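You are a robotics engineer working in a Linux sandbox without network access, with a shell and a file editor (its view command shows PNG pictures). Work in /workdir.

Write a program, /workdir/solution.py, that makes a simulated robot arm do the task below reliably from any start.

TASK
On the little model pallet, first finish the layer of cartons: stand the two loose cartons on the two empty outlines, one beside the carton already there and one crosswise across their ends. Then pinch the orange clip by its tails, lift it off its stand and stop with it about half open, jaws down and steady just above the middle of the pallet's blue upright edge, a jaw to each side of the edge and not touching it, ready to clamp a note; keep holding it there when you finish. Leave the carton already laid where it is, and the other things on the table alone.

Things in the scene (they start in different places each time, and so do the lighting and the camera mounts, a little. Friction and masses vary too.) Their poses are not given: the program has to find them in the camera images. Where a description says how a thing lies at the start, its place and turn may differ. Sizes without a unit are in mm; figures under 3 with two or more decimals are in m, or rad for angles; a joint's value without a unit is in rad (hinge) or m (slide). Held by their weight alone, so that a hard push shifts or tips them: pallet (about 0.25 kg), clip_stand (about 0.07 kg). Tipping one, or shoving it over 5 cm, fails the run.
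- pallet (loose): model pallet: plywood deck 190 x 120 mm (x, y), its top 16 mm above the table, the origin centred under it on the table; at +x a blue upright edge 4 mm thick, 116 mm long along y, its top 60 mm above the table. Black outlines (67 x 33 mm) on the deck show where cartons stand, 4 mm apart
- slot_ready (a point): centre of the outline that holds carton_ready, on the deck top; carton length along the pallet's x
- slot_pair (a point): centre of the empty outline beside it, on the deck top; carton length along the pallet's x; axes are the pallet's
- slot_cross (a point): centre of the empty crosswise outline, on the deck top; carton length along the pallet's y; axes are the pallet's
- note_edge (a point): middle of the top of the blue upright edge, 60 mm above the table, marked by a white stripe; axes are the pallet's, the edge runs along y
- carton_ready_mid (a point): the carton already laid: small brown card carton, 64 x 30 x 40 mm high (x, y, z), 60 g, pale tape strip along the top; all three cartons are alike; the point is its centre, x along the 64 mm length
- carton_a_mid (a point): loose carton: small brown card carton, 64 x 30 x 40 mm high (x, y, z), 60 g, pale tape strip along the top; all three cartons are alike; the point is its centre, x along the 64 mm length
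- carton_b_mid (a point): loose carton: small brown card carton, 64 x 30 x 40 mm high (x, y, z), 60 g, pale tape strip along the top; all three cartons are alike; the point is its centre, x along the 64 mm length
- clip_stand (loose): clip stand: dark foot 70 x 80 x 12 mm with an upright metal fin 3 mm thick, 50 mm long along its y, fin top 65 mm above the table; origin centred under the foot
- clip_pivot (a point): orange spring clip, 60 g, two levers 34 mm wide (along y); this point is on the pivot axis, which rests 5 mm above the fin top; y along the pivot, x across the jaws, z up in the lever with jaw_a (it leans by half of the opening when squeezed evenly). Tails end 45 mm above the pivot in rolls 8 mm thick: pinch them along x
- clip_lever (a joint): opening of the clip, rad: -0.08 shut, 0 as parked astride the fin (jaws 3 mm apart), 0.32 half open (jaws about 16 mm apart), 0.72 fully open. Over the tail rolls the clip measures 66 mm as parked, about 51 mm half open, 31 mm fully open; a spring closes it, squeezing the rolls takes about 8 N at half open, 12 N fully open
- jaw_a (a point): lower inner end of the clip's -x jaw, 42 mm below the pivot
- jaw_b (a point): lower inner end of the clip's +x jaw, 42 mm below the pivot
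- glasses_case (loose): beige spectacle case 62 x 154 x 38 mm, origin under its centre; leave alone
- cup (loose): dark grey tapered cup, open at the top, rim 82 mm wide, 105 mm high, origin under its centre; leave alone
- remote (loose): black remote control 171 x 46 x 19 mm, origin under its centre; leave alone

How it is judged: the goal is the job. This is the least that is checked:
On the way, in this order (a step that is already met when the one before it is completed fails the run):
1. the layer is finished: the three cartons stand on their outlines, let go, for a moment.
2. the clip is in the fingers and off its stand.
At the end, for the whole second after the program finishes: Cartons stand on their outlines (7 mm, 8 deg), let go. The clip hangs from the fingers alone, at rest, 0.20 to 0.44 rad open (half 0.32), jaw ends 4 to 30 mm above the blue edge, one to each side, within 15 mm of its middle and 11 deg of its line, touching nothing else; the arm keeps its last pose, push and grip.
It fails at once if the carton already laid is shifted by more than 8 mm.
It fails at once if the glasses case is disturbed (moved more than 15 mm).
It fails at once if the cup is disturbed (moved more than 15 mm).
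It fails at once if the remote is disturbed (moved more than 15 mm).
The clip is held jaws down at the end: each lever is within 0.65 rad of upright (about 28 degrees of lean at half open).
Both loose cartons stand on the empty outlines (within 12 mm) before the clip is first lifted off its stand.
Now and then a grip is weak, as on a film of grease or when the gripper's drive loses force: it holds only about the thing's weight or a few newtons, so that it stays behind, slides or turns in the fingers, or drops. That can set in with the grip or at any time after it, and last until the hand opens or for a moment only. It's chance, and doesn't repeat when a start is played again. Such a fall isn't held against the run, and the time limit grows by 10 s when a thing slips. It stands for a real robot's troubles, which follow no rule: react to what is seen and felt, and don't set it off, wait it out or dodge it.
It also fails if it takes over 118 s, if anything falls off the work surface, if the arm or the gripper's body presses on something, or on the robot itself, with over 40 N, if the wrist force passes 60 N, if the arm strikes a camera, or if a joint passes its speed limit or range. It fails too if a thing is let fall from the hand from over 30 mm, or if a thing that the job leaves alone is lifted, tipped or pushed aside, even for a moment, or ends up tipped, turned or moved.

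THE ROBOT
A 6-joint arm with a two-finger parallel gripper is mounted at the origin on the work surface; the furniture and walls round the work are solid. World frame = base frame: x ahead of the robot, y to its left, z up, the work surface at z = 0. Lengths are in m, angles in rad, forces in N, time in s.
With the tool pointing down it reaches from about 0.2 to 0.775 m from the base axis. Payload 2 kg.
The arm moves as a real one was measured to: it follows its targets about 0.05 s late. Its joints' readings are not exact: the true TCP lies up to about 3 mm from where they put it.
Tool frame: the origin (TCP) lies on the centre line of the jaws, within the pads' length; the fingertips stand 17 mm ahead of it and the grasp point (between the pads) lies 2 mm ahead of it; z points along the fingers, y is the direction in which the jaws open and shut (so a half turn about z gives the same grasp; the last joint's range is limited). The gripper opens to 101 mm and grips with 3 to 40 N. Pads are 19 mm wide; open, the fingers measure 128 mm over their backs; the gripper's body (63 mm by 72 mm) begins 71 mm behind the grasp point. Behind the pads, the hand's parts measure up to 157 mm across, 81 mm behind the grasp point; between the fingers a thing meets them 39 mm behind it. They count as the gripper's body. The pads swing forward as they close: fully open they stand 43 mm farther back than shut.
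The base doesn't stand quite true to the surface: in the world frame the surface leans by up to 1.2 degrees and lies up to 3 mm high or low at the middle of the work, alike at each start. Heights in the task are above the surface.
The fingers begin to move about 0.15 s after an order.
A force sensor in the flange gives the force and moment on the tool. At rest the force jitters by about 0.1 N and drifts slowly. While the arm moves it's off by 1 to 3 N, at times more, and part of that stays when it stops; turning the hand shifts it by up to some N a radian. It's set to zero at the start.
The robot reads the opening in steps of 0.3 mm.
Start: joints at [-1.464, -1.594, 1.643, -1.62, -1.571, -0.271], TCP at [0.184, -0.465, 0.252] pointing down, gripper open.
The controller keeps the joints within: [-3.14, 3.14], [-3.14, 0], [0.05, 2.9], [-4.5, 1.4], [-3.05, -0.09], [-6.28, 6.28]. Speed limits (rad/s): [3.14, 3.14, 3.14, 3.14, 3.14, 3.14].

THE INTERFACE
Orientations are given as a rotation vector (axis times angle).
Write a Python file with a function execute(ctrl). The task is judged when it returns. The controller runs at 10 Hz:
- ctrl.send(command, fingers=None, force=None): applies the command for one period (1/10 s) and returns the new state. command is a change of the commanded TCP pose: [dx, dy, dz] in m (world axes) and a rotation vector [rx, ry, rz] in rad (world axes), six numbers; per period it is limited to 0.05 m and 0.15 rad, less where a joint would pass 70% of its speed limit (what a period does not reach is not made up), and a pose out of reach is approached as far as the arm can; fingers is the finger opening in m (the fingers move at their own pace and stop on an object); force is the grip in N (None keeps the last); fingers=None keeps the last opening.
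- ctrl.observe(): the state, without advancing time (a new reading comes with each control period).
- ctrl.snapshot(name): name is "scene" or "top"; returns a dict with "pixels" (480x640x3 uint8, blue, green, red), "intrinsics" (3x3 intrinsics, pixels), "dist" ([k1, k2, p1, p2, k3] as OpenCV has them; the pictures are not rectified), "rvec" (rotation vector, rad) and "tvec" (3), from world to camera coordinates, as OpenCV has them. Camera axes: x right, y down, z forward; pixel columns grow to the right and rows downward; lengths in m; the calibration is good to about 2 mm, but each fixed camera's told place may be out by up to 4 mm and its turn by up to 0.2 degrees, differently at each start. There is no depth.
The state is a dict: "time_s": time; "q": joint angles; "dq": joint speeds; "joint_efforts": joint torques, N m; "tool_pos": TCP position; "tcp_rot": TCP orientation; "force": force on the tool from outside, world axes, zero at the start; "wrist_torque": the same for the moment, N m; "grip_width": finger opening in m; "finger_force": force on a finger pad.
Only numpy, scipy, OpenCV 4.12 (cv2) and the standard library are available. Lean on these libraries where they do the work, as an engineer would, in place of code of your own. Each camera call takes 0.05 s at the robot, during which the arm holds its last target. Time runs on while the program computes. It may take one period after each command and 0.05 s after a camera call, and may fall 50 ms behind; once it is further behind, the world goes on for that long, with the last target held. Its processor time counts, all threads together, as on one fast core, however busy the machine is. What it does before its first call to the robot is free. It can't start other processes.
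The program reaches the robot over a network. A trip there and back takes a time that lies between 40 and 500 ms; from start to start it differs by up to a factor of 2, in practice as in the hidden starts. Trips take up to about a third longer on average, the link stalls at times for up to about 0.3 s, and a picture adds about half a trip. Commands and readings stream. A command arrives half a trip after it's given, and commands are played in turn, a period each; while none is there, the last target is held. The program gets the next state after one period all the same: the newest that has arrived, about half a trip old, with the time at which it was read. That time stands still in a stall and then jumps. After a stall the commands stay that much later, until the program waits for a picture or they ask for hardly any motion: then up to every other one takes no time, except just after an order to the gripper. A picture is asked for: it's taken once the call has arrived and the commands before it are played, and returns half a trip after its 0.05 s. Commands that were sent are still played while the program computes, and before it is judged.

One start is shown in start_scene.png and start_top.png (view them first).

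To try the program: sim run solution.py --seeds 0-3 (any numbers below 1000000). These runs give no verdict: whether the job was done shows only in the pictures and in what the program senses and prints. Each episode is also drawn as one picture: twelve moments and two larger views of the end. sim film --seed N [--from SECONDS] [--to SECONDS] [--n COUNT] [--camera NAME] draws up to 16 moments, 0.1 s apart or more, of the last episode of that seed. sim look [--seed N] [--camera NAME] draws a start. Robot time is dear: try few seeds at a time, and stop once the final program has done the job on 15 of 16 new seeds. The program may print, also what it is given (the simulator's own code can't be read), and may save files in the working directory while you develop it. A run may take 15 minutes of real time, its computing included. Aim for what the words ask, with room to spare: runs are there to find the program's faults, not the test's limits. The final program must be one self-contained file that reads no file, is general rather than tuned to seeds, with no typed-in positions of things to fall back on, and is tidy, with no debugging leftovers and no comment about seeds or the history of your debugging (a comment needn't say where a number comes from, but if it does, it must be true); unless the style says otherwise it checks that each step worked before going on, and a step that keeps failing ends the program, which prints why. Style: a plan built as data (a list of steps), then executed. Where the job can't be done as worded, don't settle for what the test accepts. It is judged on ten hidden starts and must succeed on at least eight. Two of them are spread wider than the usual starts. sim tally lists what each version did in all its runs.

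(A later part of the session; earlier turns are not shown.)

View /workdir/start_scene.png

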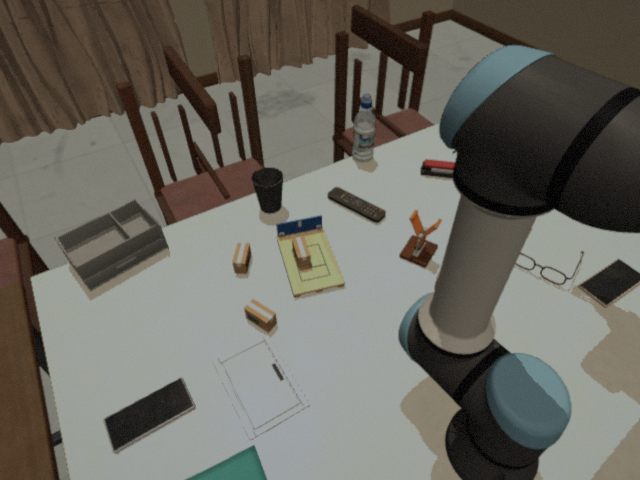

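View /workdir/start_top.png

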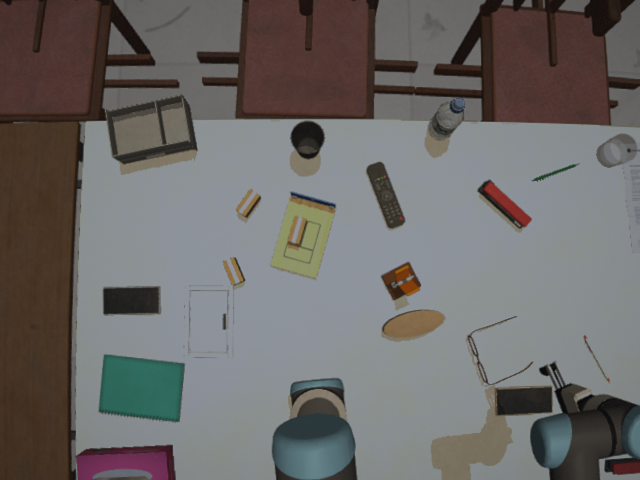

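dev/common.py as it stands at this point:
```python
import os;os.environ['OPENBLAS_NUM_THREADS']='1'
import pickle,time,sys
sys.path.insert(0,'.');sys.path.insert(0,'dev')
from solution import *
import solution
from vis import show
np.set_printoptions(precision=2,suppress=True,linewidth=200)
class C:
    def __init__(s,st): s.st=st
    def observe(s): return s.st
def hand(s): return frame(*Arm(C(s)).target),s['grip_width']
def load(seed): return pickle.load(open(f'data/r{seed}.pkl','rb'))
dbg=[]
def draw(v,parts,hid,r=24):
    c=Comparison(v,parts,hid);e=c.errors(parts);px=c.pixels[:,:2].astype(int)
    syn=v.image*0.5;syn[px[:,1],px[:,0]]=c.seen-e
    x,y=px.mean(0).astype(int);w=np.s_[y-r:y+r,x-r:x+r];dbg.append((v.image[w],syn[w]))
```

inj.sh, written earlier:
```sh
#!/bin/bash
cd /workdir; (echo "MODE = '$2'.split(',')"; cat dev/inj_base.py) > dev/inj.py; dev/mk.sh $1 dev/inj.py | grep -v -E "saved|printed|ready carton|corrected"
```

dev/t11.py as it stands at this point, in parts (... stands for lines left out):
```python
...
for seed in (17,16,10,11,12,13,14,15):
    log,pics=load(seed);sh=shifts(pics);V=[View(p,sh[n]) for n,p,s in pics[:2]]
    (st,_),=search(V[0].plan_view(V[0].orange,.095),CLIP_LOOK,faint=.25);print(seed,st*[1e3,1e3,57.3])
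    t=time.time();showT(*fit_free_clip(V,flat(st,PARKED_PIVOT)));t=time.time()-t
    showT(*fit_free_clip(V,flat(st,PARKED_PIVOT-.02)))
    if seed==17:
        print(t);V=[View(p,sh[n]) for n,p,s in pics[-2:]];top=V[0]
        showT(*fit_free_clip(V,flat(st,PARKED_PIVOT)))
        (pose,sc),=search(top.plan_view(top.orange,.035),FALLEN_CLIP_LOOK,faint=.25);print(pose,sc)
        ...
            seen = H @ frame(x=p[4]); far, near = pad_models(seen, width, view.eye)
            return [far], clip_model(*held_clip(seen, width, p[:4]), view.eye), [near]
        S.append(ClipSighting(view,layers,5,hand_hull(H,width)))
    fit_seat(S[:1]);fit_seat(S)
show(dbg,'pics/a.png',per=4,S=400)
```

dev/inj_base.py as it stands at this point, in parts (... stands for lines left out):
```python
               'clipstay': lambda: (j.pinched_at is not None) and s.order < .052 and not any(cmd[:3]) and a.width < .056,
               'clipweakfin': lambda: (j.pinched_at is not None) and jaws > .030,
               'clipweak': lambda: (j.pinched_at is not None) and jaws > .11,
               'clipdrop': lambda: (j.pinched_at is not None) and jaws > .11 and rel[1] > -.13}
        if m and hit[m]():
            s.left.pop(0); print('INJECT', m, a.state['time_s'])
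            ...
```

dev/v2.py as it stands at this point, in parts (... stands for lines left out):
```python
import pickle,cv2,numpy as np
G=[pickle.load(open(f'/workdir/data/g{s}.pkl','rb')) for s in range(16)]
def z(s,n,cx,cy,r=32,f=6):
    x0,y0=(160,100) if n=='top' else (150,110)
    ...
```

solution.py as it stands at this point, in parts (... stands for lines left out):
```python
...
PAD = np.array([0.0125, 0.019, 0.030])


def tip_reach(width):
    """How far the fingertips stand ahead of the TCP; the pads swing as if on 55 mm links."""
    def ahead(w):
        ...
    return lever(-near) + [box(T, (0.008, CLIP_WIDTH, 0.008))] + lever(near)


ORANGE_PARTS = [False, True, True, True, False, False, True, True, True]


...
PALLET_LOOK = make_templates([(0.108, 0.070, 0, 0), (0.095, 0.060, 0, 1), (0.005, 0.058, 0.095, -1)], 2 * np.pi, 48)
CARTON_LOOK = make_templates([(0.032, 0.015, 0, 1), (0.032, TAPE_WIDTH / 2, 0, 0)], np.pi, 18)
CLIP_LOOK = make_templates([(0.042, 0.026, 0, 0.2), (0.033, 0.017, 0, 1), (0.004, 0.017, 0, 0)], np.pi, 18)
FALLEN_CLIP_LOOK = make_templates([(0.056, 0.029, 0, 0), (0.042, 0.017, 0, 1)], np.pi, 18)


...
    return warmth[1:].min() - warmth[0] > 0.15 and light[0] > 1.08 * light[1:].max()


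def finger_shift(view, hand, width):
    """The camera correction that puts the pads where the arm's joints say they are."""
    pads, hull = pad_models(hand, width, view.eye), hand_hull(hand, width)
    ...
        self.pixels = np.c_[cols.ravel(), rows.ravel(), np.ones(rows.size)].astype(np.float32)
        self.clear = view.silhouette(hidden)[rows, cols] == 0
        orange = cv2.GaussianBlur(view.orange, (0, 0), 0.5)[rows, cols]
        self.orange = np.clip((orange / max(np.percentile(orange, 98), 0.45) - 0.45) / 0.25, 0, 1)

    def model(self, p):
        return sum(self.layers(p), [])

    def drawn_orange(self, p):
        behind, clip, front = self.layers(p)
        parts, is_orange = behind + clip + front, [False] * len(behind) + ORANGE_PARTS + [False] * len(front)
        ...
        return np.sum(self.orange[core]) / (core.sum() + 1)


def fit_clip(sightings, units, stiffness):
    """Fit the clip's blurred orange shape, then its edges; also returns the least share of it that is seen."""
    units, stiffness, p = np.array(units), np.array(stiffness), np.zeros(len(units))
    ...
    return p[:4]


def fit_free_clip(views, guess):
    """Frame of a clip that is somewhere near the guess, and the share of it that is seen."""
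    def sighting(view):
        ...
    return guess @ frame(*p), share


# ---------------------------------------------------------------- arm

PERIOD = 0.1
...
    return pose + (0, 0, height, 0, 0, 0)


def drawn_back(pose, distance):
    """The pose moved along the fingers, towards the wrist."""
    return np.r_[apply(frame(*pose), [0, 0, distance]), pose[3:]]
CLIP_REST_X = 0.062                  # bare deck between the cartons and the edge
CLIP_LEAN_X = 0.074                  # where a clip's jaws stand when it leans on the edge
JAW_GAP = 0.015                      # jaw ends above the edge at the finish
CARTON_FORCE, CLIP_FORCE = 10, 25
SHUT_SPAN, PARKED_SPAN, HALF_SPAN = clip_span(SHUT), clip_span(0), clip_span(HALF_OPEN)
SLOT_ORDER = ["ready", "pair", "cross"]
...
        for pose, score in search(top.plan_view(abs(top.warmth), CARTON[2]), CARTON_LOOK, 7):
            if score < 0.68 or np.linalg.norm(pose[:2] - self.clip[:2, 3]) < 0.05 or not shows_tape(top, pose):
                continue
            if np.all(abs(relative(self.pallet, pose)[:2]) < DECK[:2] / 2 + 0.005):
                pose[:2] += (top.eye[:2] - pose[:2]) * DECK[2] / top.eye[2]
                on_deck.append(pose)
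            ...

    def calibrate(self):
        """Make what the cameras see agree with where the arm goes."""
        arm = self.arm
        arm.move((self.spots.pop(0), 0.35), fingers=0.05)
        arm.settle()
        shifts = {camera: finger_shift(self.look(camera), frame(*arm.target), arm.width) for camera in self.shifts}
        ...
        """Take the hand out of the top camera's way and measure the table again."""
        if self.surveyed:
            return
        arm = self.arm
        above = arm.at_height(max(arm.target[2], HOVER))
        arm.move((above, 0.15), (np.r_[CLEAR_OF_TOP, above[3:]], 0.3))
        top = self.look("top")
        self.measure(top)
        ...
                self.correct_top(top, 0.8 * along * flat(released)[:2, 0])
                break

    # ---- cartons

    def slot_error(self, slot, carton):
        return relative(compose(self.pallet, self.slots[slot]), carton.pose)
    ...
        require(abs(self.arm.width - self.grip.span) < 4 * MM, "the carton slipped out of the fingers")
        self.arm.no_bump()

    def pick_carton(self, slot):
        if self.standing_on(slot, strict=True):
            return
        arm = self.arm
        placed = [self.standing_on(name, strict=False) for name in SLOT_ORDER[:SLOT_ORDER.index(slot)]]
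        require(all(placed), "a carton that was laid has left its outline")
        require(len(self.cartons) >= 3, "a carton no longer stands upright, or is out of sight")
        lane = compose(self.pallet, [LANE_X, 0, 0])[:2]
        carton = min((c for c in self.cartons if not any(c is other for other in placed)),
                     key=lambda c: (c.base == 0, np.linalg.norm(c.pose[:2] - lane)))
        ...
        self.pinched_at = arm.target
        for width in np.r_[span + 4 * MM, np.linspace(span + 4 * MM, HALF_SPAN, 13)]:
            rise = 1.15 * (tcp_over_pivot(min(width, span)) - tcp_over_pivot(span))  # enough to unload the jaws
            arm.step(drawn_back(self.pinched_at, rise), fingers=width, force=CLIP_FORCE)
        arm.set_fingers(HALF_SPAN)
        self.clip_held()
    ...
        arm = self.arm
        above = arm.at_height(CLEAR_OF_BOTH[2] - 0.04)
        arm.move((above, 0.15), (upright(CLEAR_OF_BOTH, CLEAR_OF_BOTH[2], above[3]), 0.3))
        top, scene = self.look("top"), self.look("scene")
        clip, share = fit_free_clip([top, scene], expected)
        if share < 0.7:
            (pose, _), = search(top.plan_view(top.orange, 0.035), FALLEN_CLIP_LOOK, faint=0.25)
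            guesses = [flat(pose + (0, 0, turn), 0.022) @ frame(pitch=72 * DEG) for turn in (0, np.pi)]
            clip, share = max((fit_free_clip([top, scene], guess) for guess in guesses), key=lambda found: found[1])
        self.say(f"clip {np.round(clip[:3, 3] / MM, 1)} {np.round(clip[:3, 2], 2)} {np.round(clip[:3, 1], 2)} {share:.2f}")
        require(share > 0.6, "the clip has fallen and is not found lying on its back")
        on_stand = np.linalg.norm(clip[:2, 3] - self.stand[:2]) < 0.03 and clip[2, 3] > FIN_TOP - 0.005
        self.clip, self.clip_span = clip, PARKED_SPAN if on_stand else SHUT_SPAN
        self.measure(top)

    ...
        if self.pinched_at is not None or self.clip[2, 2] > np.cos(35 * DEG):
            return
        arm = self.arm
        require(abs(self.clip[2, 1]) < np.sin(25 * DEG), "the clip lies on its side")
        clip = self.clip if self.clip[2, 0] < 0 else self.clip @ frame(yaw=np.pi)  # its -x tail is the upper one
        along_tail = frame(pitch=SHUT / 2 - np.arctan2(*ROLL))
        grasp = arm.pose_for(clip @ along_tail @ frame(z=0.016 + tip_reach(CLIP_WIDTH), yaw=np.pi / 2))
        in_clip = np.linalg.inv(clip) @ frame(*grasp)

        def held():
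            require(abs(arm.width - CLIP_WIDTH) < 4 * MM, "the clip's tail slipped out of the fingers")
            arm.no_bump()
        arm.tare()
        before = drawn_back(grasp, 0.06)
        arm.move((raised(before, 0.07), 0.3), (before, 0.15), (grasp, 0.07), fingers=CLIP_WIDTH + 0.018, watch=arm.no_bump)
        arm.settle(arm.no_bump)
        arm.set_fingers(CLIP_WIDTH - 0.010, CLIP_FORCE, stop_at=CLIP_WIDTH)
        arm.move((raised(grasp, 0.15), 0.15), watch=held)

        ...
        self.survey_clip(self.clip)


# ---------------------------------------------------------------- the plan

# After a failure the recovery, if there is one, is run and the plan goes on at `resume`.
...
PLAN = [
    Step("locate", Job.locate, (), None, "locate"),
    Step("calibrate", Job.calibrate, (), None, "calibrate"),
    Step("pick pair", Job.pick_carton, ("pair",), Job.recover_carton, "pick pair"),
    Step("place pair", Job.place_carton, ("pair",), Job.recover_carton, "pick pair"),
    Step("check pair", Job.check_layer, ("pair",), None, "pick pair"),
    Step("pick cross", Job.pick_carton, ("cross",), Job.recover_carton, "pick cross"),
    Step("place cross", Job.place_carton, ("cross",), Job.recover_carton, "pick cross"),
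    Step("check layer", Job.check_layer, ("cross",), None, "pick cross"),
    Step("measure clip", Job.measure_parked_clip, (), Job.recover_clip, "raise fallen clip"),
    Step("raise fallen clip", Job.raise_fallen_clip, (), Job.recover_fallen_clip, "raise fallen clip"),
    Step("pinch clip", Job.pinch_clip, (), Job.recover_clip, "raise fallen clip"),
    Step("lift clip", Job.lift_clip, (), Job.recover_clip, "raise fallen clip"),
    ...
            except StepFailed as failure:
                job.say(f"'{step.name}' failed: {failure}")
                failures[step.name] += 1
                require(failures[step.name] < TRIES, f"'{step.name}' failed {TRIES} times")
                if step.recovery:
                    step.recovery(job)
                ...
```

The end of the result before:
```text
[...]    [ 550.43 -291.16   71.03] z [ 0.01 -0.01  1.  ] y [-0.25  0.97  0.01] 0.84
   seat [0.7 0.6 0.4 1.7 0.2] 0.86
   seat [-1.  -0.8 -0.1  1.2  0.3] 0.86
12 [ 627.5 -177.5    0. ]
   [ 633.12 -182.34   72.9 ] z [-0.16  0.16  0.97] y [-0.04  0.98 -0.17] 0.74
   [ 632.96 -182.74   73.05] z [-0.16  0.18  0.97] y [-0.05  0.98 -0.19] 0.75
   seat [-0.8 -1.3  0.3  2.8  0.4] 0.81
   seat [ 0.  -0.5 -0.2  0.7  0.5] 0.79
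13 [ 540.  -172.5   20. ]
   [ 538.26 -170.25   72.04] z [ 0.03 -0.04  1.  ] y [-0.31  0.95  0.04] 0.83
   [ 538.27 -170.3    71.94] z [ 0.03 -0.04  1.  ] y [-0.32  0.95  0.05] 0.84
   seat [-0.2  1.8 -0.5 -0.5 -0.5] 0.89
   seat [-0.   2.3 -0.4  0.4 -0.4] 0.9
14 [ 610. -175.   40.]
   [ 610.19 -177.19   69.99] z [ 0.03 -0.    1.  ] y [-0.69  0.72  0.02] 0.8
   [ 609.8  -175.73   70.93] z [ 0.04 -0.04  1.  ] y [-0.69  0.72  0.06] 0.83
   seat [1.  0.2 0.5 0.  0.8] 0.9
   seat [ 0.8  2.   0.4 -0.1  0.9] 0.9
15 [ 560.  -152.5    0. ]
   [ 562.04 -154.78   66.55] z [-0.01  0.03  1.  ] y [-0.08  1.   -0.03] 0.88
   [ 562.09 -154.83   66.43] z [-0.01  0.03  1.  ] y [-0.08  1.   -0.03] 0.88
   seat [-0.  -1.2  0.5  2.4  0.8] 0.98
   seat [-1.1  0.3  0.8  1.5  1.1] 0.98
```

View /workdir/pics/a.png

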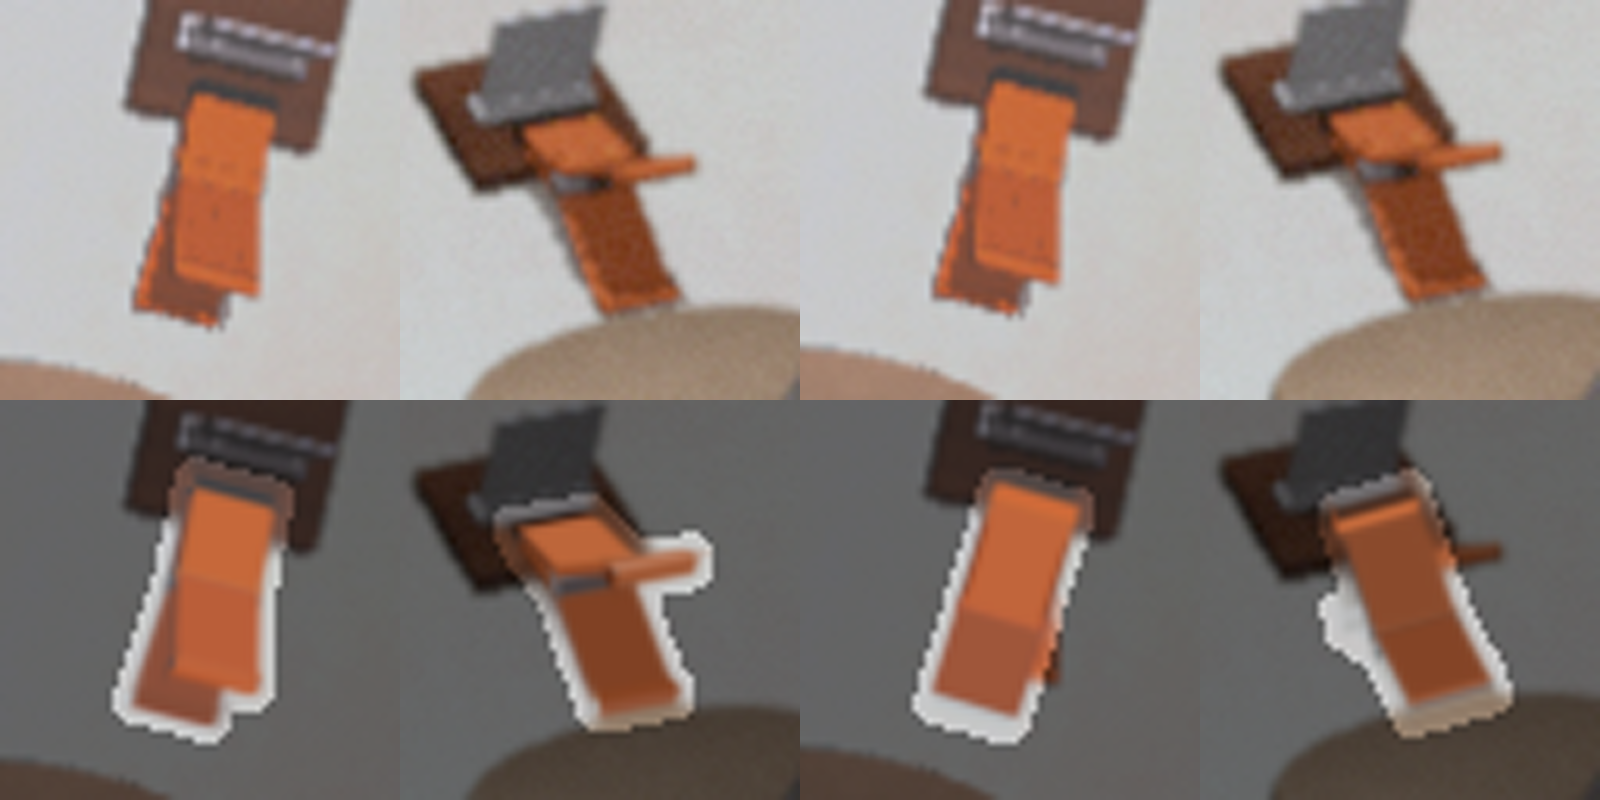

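```bash
cd /workdir; python3 - <<'E'
t=open('solution.py').read()
def rep(a,b):
    global t
    assert t.count(a)==1,a
    t=t.replace(a,b)
a=t.index("    def drawn_orange(self");b=t.index("def fit_clip")
t=t[:a]+'''    def draw(self, p):
        """Images of the share of each pixel that is orange, and that is some part behind the clip."""
        behind, clip, front = self.layers(p)
        parts = behind + clip + front
        facing = self.view.facing(parts)
        cover, _ = self.view.coverage(parts, facing, self.pixels)
        part_of_face = np.repeat(np.arange(len(parts)), [f.sum() for f in facing]) - len(behind)
        return [cover[faces].sum(axis=0).reshape(self.orange.shape)
                for faces in (np.isin(part_of_face, ORANGE_PARTS), part_of_face < 0)]

    def orange_error(self, p, blur):
        drawn, behind = self.draw(p)  # the stand's brown foot can pass for orange, so it counts for neither
        return cv2.GaussianBlur((drawn - self.orange * (1 - behind)) * self.clear, (0, 0), blur).ravel()

    def share_seen(self, p):
        """How much of the drawn clip, thin parts and rims aside, is orange in the picture."""
        core = (self.draw(p)[0] > 0.85) & self.clear
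        return np.sum(self.orange[core]) / (core.sum() + 1)


'''+t[b:]
rep("ORANGE_PARTS = [False, True, True, True, False, False, True, True, True]","ORANGE_PARTS = [1, 2, 3, 6, 7, 8]")
a=t.index("def fit_free_clip");b=t.index("# ---------------------------------------------------------------- arm")
t=t[:a]+'''def fit_free_clip(views, guess, stand):
    """Frame of a clip that is somewhere near the guess, and the share of it that is seen (0 if it can't be so)."""
    def parts(p, view):
        return clip_model(guess @ frame(*p), SHUT / 2, view.eye)

    def sighting(view):
        return ClipSighting(view, lambda p: (behind, parts(p, view), []), 6)
    behind = stand_model(flat(stand)) if np.linalg.norm(guess[:2, 3] - stand[:2]) < 0.1 else []
    p, share = fit_clip([sighting(view) for view in views], [MM] * 3 + [DEG] * 3, [0.02] * 3 + [0.08] * 3)
    sunk = np.min(parts(p, views[0]), axis=(0, 1, 2))[2] < -8 * MM
    return guess @ frame(*p), 0.0 if sunk else share


'''+t[b:]
rep("fit_free_clip([top, scene], expected)","fit_free_clip(views, expected, self.stand)")
rep('top, scene = self.look("top"), self.look("scene")','top, _ = views = self.look("top"), self.look("scene")')
rep('''            clip, share = max((fit_free_clip([top, scene], guess) for guess in guesses), key=lambda found: found[1])''',
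'''            found = [(clip, share)] + [fit_free_clip(views, guess, self.stand) for guess in guesses]
            clip, share = max(found, key=lambda candidate: candidate[1])''')
rep("if share < 0.7:","if share < 0.8:")
open('solution.py','w').write(t)
s=open('dev/t11.py').read().replace("PARKED_PIVOT))","PARKED_PIVOT),st)").replace("-.02))","-.02),st)").replace("72*DEG))","72*DEG),st)").replace("fit_seat(S[:1]);","")
open('dev/t11.py','w').write(s)
E
python3 dev/t11.py; dev/inj.sh 18 clipdrop; dev/inj.sh 19 border,clipstay
```

```text
17 [ 517.5  -277.5   170.01]
   [ 519.14 -274.78   69.32] z [ 0.01 -0.    1.  ] y [-0.25 -0.97 -0.  ] 0.9
   [ 519.16 -274.81   69.28] z [ 0.01 -0.    1.  ] y [-0.25 -0.97 -0.  ] 0.9
0.5020473003387451
   [ 498.08 -254.38   82.17] z [-0.37  0.14  0.92] y [-0.21 -0.98  0.06] 0.0
[ 0.45 -0.26  2.79] 0.681740403175354
   [ 462.05 -260.19   25.12] z [-0.93  0.28  0.23] y [-0.28 -0.96 -0.  ] 0.91
   [ 447.71 -261.82   -3.91] z [ 0.95 -0.29  0.05] y [ 0.3   0.95 -0.12] 0.0
16 [ 500.   -365.    160.01]
   [ 521.74 -373.44   14.37] z [-0.34 -0.68  0.65] y [ 0.29 -0.73 -0.62] 0.0
   [ 513.12 -360.31   37.5 ] z [-0.33 -0.55  0.77] y [ 0.22 -0.84 -0.5 ] 0.2
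   seat [ 0.5 -4.   0.1 -0.1  1.3] 0.84
10 [ 482.5  -337.5   170.01]
   [ 487.83 -339.68   66.67] z [-0.1   0.08  0.99] y [-0.23 -0.97  0.06] 0.7
   [ 488.15 -340.12   65.29] z [-0.1   0.08  0.99] y [-0.24 -0.97  0.05] 0.69
   seat [-0.5  0.7 -0.  -0.3  0.5] 0.92
11 [ 550. -290.   10.]
   [ 549.69 -290.21   71.77] z [ 0.02 -0.02  1.  ] y [-0.24  0.97  0.02] 0.83
   [ 549.81 -290.33   71.41] z [ 0.02 -0.02  1.  ] y [-0.24  0.97  0.02] 0.83
   seat [-1.  -0.7 -0.2  1.2  0.2] 0.86
12 [ 627.5 -177.5    0. ]
   [ 634.02 -183.52   71.46] z [-0.16  0.19  0.97] y [-0.02  0.98 -0.19] 0.75
   [ 633.98 -184.21   71.28] z [-0.16  0.21  0.96] y [-0.02  0.98 -0.21] 0.75
   seat [ 0.  -0.4 -0.1  0.7  0.6] 0.79
13 [ 540.  -172.5   20. ]
   [ 539.02 -170.15   71.75] z [ 0.02 -0.03  1.  ] y [-0.31  0.95  0.04] 0.82
   [ 539.05 -170.18   71.68] z [ 0.02 -0.03  1.  ] y [-0.31  0.95  0.04] 0.82
   seat [-0.   2.2 -0.5  0.4 -0.5] 0.9
14 [ 610. -175.   40.]
   [ 607.53 -174.81   72.73] z [ 0.06 -0.03  1.  ] y [-0.69  0.72  0.06] 0.81
   [ 607.41 -173.75   73.01] z [ 0.06 -0.07  1.  ] y [-0.69  0.71  0.09] 0.82
   seat [ 0.8  2.   0.4 -0.1  0.9] 0.91
15 [ 560.  -152.5    0. ]
   [ 562.39 -153.15   67.06] z [ 0.01 -0.    1.  ] y [-0.05  1.    0.  ] 0.88
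   [ 562.48 -153.23   66.92] z [ 0. -0.  1.] y [-0.05  1.    0.  ] 0.88
   seat [-1.1  0.2  0.8  1.4  1.2] 0.98
seed 18: stopped at 58.76 s: the force at the wrist passed 60 N (58.76 s, 6.57 s of it while the program computed)
  peaks (forces smoothed over 0.04 s; joint_speed as a share of its limit): {'wrist_N': 62.04, 'joint_speed': 0.7}
     21.6 s  pair carton is off its outline by [-0.8 -0.5 -0.4] (mm, mm, deg)
     36.3 s  pair carton is off its outline by [-0.5 -0.3 -0.4] (mm, mm, deg)
     36.3 s  cross carton is off its outline by [ 0.4  0.6 -0.5] (mm, mm, deg)
    INJECT clipdrop 44.4
     45.2 s  'inspect clip' failed: the fingers are too weak to keep the clip open
     51.5 s  clip [756.9 -83.5  18.6] [0.94 0.16 0.29] [-0.17  0.99  0.  ] 0.90
seed 18 drawn, picture: /workdir/pics/film_35_18.png
1 run
seed 19: ran (19.96 s, 1.82 s of it while the program computed)
  peaks (forces smoothed over 0.04 s; joint_speed as a share of its limit): {'wrist_N': 4.47, 'joint_speed': 0.32}
    INJECT border 13.7333
     14.5 s  'place pair' failed: the carton slipped out of the fingers
     18.2 s  'pick pair' failed: a carton no longer stands upright, or is out of sight
     18.2 s  'pick pair' failed: a carton no longer stands upright, or is out of sight
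     18.2 s  'pick pair' failed: a carton no longer stands upright, or is out of sight
     18.2 s  'pick pair' failed: a carton no longer stands upright, or is out of sight
     18.2 s  giving up: 'pick pair' failed 4 times
seed 19 drawn, picture: /workdir/pics/film_36_19.png
1 run
```

```bash
cd /workdir; cat > dev/t12.py <<'E'
from common import *
def shifts(pics): return {n:finger_shift(View(p,np.zeros(2)),*hand(s)) for n,p,s in pics[2:4]}
log,pics=load(12);sh=shifts(pics);V=[View(p,sh[n]) for n,p,s in pics[:2]]
(st,_),=search(V[0].plan_view(V[0].orange,.095),CLIP_LOOK,faint=.25)
T,_=fit_free_clip(V,flat(st,PARKED_PIVOT),st)
for v in V:
    draw(v,stand_model(flat(st))+clip_model(T,0,v.eye),[],32)
    x,y=v.project(T[:3,3]).astype(int);w=np.s_[y-32:y+32,x-32:x+32];dbg.append((v.image[w],np.dstack([v.orange[w]]*3)))
log,pics=load(19);v=View(pics[-1][1],np.zeros(2));v0=View(pics[0][1],np.zeros(2))
(p,_),=search(v0.plan_view(v0.warmth,.016),PALLET_LOOK)
x,y=v.project([*compose(p,[-.04,.04,0])[:2],0]).astype(int);w=np.s_[y-50:y+50,x-50:x+50];dbg.append((v.image[w],np.dstack([v.orange[w]*1.5]*3)))
show(dbg,'pics/a.png',per=5,S=380)
E
python3 dev/t12.py
```

View /workdir/pics/a.png

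View /workdir/pics/film_35_18.png

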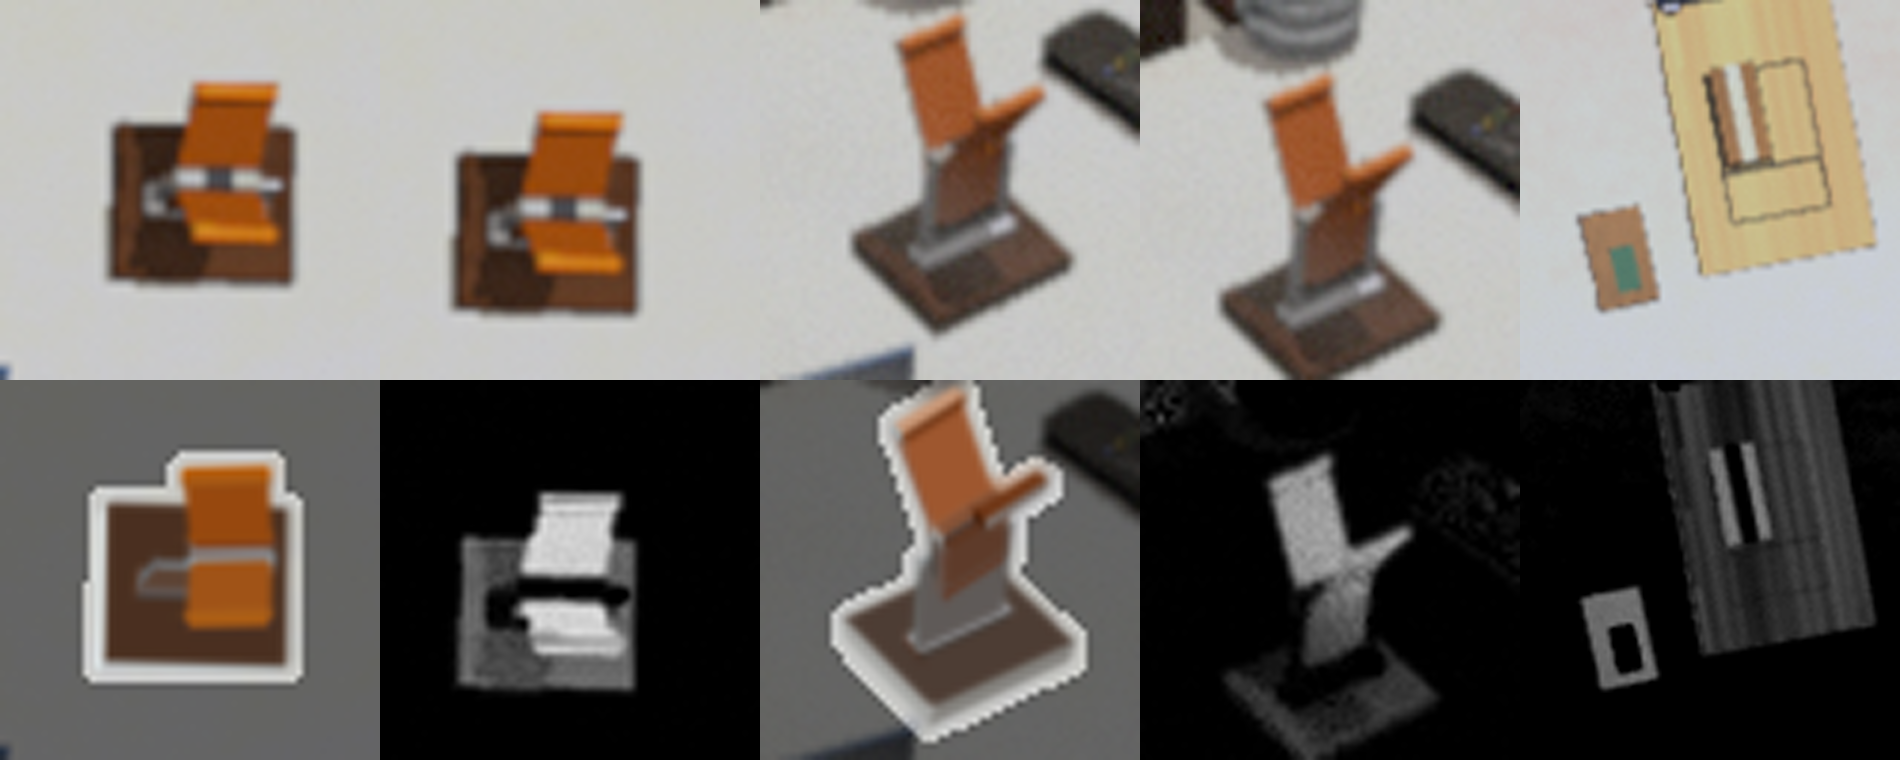

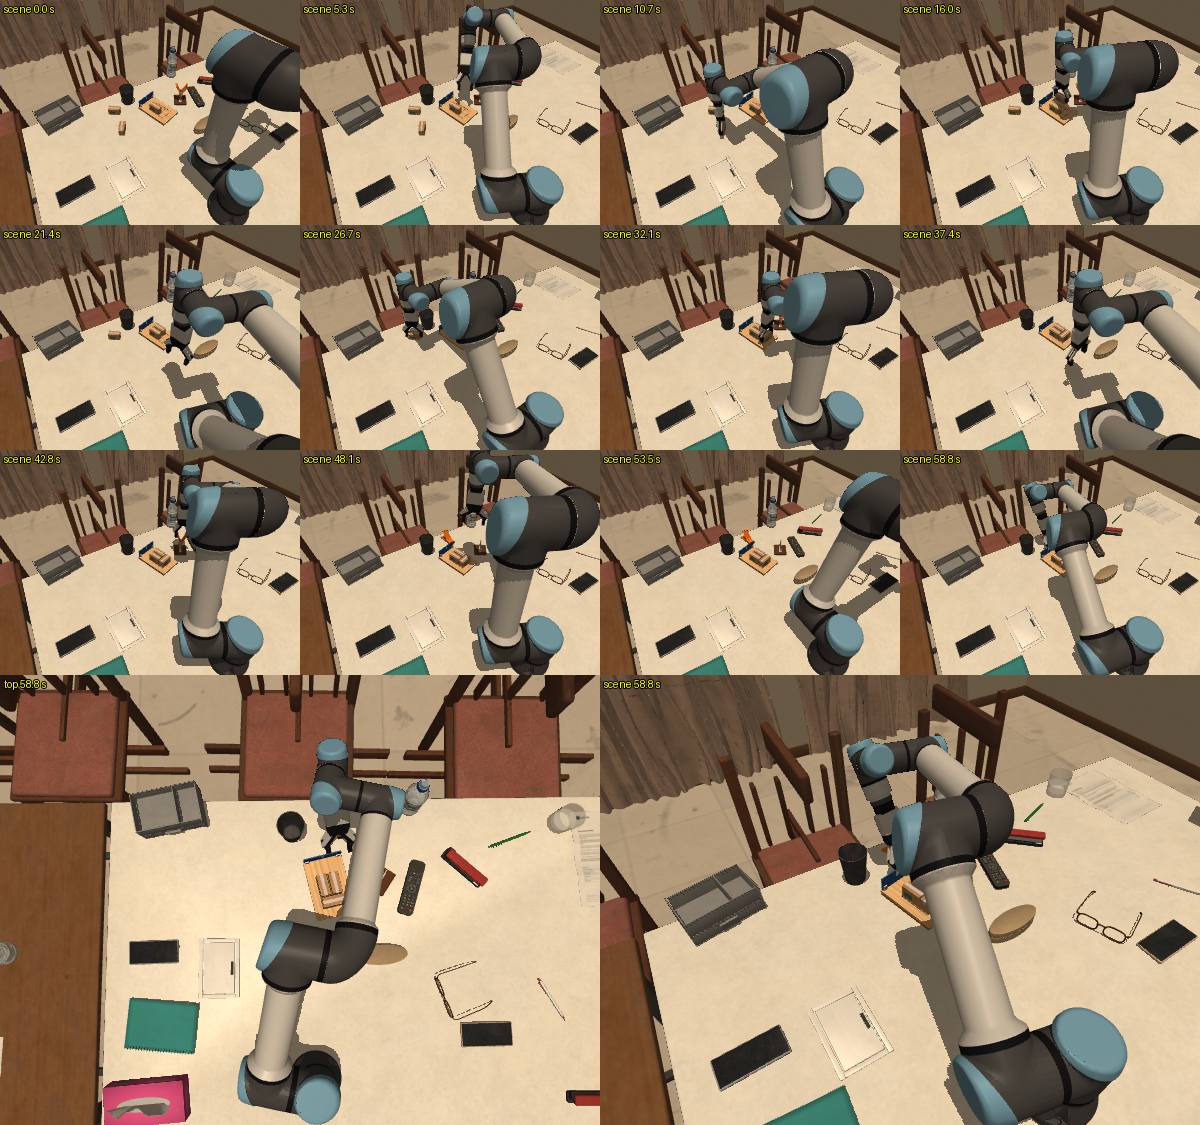

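```bash
cd /workdir; python3 - <<'E'
t=open('solution.py').read()
def rep(a,b):
    global t
    assert t.count(a)==1,a
    t=t.replace(a,b)
rep("0.45) - 0.45) / 0.25, 0, 1)","0.45) - 0.38) / 0.22, 0, 1)")
rep("FALLEN_CLIP_LOOK =","TIPPED_CARTON_LOOK = make_templates([(0.040, 0.028, 0, 0), (0.032, 0.020, 0, 1)], np.pi, 18)\nFALLEN_CLIP_LOOK =")
rep('''def finger_shift(''','''def find_tipped_carton(top, pallet):
    """Frame of a carton that lies on a long side; its green label is nearer its bottom than its top."""
    green = np.clip(top.image[..., 1] - top.image[..., 2], 0, None) / (top.light + 0.25)
    lying = CARTON[[0, 2, 1]]
    spots = np.stack(np.meshgrid(np.linspace(-0.027, 0.027, 19), np.linspace(-0.016, 0.016, 13), 0), -1)[:, :, 0]
    for pose, score in search(top.plan_view(top.orange + 1.5 * green, lying[2]), TIPPED_CARTON_LOOK, 8):
        base = DECK[2] * over_deck(pallet, pose)
        label = top.sample(green, apply(flat(pose, base + lying[2]), spots)) > 0.08
        if score > 0.5 and 0.1 < label.mean() < 0.45:
            pose = fit([(top, lambda p: [box(flat(p, base + lying[2] / 2), lying)], ())], pose, PLANAR)
            label = top.sample(green, apply(flat(pose, base + lying[2]), spots)) > 0.08
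            if np.sum(spots[..., 1] * label) < 0:
                pose[2] += np.pi
            return flat(pose, base + lying[2] / 2) @ frame(roll=np.pi / 2)
    raise StepFailed("a carton is out of sight, or lies in a way that can't be put right")


def finger_shift(''')
rep('''def tip_reach(''','''def over_deck(pallet, pose):
    return np.all(abs(relative(pallet, pose)[:2]) < DECK[:2] / 2 + 0.005)


def tip_reach(''')
rep("if np.all(abs(relative(self.pallet, pose)[:2]) < DECK[:2] / 2 + 0.005):","if over_deck(self.pallet, pose):")
rep('''def drawn_back(''','''def within_reach(hand):
    wrist = apply(hand, [0, 0, 0.33])
    return 0.24 < np.hypot(*wrist[:2]) < 0.80


def drawn_back(''')
rep("arm.move((above, 0.15), (np.r_[CLEAR_OF_TOP, above[3:]], 0.3))","arm.move((above, 0.15), (upright(CLEAR_OF_TOP, CLEAR_OF_TOP[2], above[3]), 0.3))")
rep('''        require(len(self.cartons) >= 3, "a carton no longer stands upright, or is out of sight")
''','')
rep('''    # ---- cartons
''','''    def turn_over(self, thing, hand, span, goal):
        """Grip a thing with the hand at the given frame and set it down, turned, at the goal frame."""
        arm = self.arm
        require(within_reach(hand), "a thing has fallen out of reach")
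        grasp = arm.pose_for(hand)
        before, gripped = drawn_back(grasp, 0.05), np.linalg.inv(thing) @ frame(*grasp)

        def held():
            require(abs(arm.width - span) < 4 * MM, "it slipped out of the fingers")
            arm.no_bump()
        self.surveyed = False
        arm.tare()
        try:
            arm.move((raised(before, 0.09), 0.3), (before, 0.15), (grasp, 0.07), fingers=span + 0.016, watch=arm.no_bump)
            arm.settle(arm.no_bump)
            arm.set_fingers(span - 0.008, FIRM_FORCE, stop_at=span)
            arm.move((raised(grasp, 0.13), 0.15), watch=held)
            release = arm.pose_for(goal @ gripped, period=2 * np.pi)
            arm.tare()
            arm.move((raised(release, 0.10), 0.25), watch=held)
            arm.tare()
            arm.move((raised(release, 0.02), 0.1), (release, 0.03), watch=held)
            arm.settle(held)
        finally:
            arm.open(span + 0.016)
            arm.move((drawn_back(arm.target, 0.06), 0.1))

    # ---- cartons
''')
rep('''    def pick_carton(self''','''    def raise_tipped_carton(self):
        """If a carton has fallen on its side, roll it upright and stand it in the lane."""
        if len(self.cartons) >= 3:
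            return
        carton = find_tipped_carton(self.top, self.pallet)
        hand = carton @ frame(roll=-45 * DEG) @ frame(z=tip_reach(CARTON[0]) - 2 * MM)
        goal = flat(compose(self.pallet, [LANE_X, 0, np.pi / 2]), DECK[2] + CARTON[2] / 2 + 2 * MM)
        self.turn_over(carton, hand, CARTON[0], goal)
        self.survey()
        require(len(self.cartons) >= 3, "the carton did not stay upright")

    def pick_carton(self''')
a=t.index("        arm = self.arm\n        require(abs(self.clip[2, 1])");b=t.index("# ---------------------------------------------------------------- the plan")
t=t[:a]+'''        require(abs(self.clip[2, 1]) < np.sin(25 * DEG), "the clip lies on its side")
        clip = self.clip if self.clip[2, 0] < 0 else self.clip @ frame(yaw=np.pi)  # its -x tail is the upper one
        tail = clip @ frame(pitch=SHUT / 2 - np.arctan2(*ROLL)) @ frame(z=0.030)
        to_tcp = frame(z=tip_reach(CLIP_WIDTH) - PAD[2] / 2, yaw=np.pi / 2)
        hands = [tail @ frame(pitch=-steeper * DEG) @ to_tcp for steeper in (0, 12, 25)]
        jaws = flat(compose(self.pallet, [CLIP_LEAN_X, 0, 0]), DECK[2] + 2 * MM)
        leaning = jaws @ frame(pitch=6 * DEG) @ frame(z=JAW_LENGTH)
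        self.turn_over(clip, next(filter(within_reach, hands), hands[-1]), CLIP_WIDTH, leaning)
        self.survey_clip(leaning)
        require(self.clip[2, 2] > np.cos(35 * DEG), "the clip did not stay upright")
        require(all(self.standing_on(slot, strict=False) for slot in SLOT_ORDER), "the fallen clip has moved a carton")


'''+t[b:]
t=t.replace("CARTON_FORCE, CLIP_FORCE = 10, 25","CARTON_FORCE, FIRM_FORCE = 10, 25").replace("force=CLIP_FORCE","force=FIRM_FORCE")
a=t.index("def fit_free_clip");b=t.index("# ---------------------------------------------------------------- arm")
t=t[:a]+'''def on_stand(clip, stand):
    return np.linalg.norm(clip[:2, 3] - stand[:2]) < 0.03 and clip[2, 3] > FIN_TOP - 0.005


def fit_free_clip(views, guess, stand):
    """Frame of a clip that is somewhere near the guess, and the share of it that is seen (0 if it can't be so)."""
    def parts(p, view):
        return clip_model(guess @ frame(*p), SHUT / 2, view.eye)

    def sighting(view):
        return ClipSighting(view, lambda p: (behind, parts(p, view), []), 6)
    behind = stand_model(flat(stand)) if np.linalg.norm(guess[:2, 3] - stand[:2]) < 0.1 else []
    turns = [0.3, 2.0, 0.3] if on_stand(guess, stand) else [0.08] * 3  # the fin keeps a clip from leaning
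    p, share = fit_clip([sighting(view) for view in views], [MM] * 3 + [DEG] * 3, [0.02] * 3 + turns)
    sunk = np.min(parts(p, views[0]), axis=(0, 1, 2))[2] < -8 * MM
    return guess @ frame(*p), 0.0 if sunk else share


'''+t[b:]
rep('''        on_stand = np.linalg.norm(clip[:2, 3] - self.stand[:2]) < 0.03 and clip[2, 3] > FIN_TOP - 0.005
        self.clip, self.clip_span = clip, PARKED_SPAN if on_stand else SHUT_SPAN''','''        self.clip, self.clip_span = clip, PARKED_SPAN if on_stand(clip, self.stand) else SHUT_SPAN''')
rep("Job.recover_fallen_clip","Job.recover_clip")
a=t.index('    Step("pick pair"');b=t.index('    Step("measure clip"')
t=t[:a]+'''    Step("ready pair", Job.raise_tipped_carton, (), Job.recover_carton, "ready pair"),
    Step("pick pair", Job.pick_carton, ("pair",), Job.recover_carton, "ready pair"),
    Step("place pair", Job.place_carton, ("pair",), Job.recover_carton, "ready pair"),
    Step("check pair", Job.check_layer, ("pair",), None, "ready pair"),
    Step("ready cross", Job.raise_tipped_carton, (), Job.recover_carton, "ready cross"),
    Step("pick cross", Job.pick_carton, ("cross",), Job.recover_carton, "ready cross"),
    Step("place cross", Job.place_carton, ("cross",), Job.recover_carton, "ready cross"),
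    Step("check layer", Job.check_layer, ("cross",), None, "ready cross"),
'''+t[b:]
rep('''f"'{step.name}' failed {TRIES} times")''','''f"'{step.name}' failed {TRIES} times, last because {failure}")''')
open('solution.py','w').write(t)
s=open('dev/inj_base.py').read().replace("jaws > .11 and rel[1] > -.13","jaws > .06")
open('dev/inj_base.py','w').write(s)
E
python3 dev/t11.py | cut -c1-100; python3 - <<'E'
import sys;sys.path.insert(0,'dev')
from common import *
log,pics=load(19);v=View(pics[-1][1],np.zeros(2));v0=View(pics[0][1],np.zeros(2))
(p,_),=search(v0.plan_view(v0.warmth,.016),PALLET_LOOK)
T=find_tipped_carton(v,p);print(p,T)
h=T@frame(roll=-45*DEG);print('hand z',h[:3,2]);g=flat(compose(p,[LANE_X,0,np.pi/2]))@frame(roll=-45*DEG);print('release hand z',g[:3,2])
for s in range(16):
    v=View(pickle.load(open(f'data/g{s}.pkl','rb'))['top'][0],np.zeros(2))
    try: print('false',find_tipped_carton(v,p)[:3,3])
    except StepFailed: pass
E
```

```text
17 [ 517.5  -277.5   170.01]
   [ 519.09 -275.     69.65] z [-0.   -0.01  1.  ] y [-0.22 -0.97 -0.01] 0.92
   [ 519.16 -274.8    69.32] z [ 0.01 -0.    1.  ] y [-0.26 -0.97 -0.  ] 0.92
0.47721314430236816
   [ 484.09 -252.65   63.58] z [ 0.02 -0.11  0.99] y [ 0.18 -0.98 -0.11] 0.16
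[ 0.45 -0.26  2.79] 0.681740403175354
   [ 461.76 -260.01   25.54] z [-0.93  0.28  0.24] y [-0.29 -0.96 -0.01] 0.96
   [ 445.95 -260.6    -2.31] z [ 0.95 -0.31  0.02] y [ 0.31  0.94 -0.13] 0.0
16 [ 500.   -365.    160.01]
   [ 502.09 -373.55   45.23] z [0.01 0.02 1.  ] y [-0.35 -0.94  0.02] 0.0
   [ 517.41 -368.45   20.74] z [-0.42 -0.59  0.69] y [ 0.29 -0.81 -0.51] 0.0
   seat [ 0.5 -4.1 -0.  -0.2  1.3] 0.89
10 [ 482.5  -337.5   170.01]
   [ 483.99 -335.94   71.07] z [-0.   -0.01  1.  ] y [-0.21 -0.98 -0.01] 0.69
   [ 487.79 -339.61   66.61] z [-0.1   0.08  0.99] y [-0.23 -0.97  0.06] 0.72
   seat [-0.4  0.7  0.  -0.4  0.5] 0.96
11 [ 550. -290.   10.]
   [ 550.34 -290.48   71.41] z [ 0.   -0.01  1.  ] y [-0.23  0.97  0.01] 0.85
   [ 549.69 -290.26   71.75] z [ 0.03 -0.01  1.  ] y [-0.24  0.97  0.02] 0.87
   seat [-1.  -0.8 -0.1  1.2  0.2] 0.92
12 [ 627.5 -177.5    0. ]
   [ 629.23 -177.56   72.5 ] z [0.   0.01 1.  ] y [-0.01  1.   -0.01] 0.81
   [ 630.87 -179.53   68.47] z [-0.01  0.03  1.  ] y [-0.02  1.   -0.03] 0.82
   seat [-0.  -1.2 -0.2  0.8  0.4] 0.9
13 [ 540.  -172.5   20. ]
   [ 539.6  -170.69   71.62] z [ 0.01 -0.02  1.  ] y [-0.32  0.95  0.02] 0.85
   [ 539.1  -170.22   71.61] z [ 0.02 -0.03  1.  ] y [-0.31  0.95  0.04] 0.85
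   seat [-0.   2.2 -0.4  0.4 -0.5] 0.94
14 [ 610. -175.   40.]
   [ 609.57 -175.68   72.8 ] z [ 0.02 -0.02  1.  ] y [-0.7   0.72  0.02] 0.89
   [ 608.52 -174.58   72.26] z [ 0.04 -0.05  1.  ] y [-0.69  0.72  0.06] 0.89
   seat [ 0.9  1.9  0.3 -0.2  0.9] 0.95
15 [ 560.  -152.5    0. ]
   [ 562.49 -152.69   67.71] z [0. 0. 1.] y [-0.02  1.   -0.  ] 0.9
   [ 562.04 -152.74   67.61] z [ 0.02 -0.    1.  ] y [-0.04  1.    0.  ] 0.9
   seat [-1.8  0.5  0.5  1.5  1.2] 0.99
[ 0.58 -0.05  0.13] [[-0.98  0.   -0.2   0.49]
 [-0.2  -0.    0.98  0.04]
 [ 0.    1.    0.    0.01]
 [ 0.    0.    0.    1.  ]]
hand z [-0.14  0.69  0.71]
release hand z [-0.7  -0.09  0.71]
```

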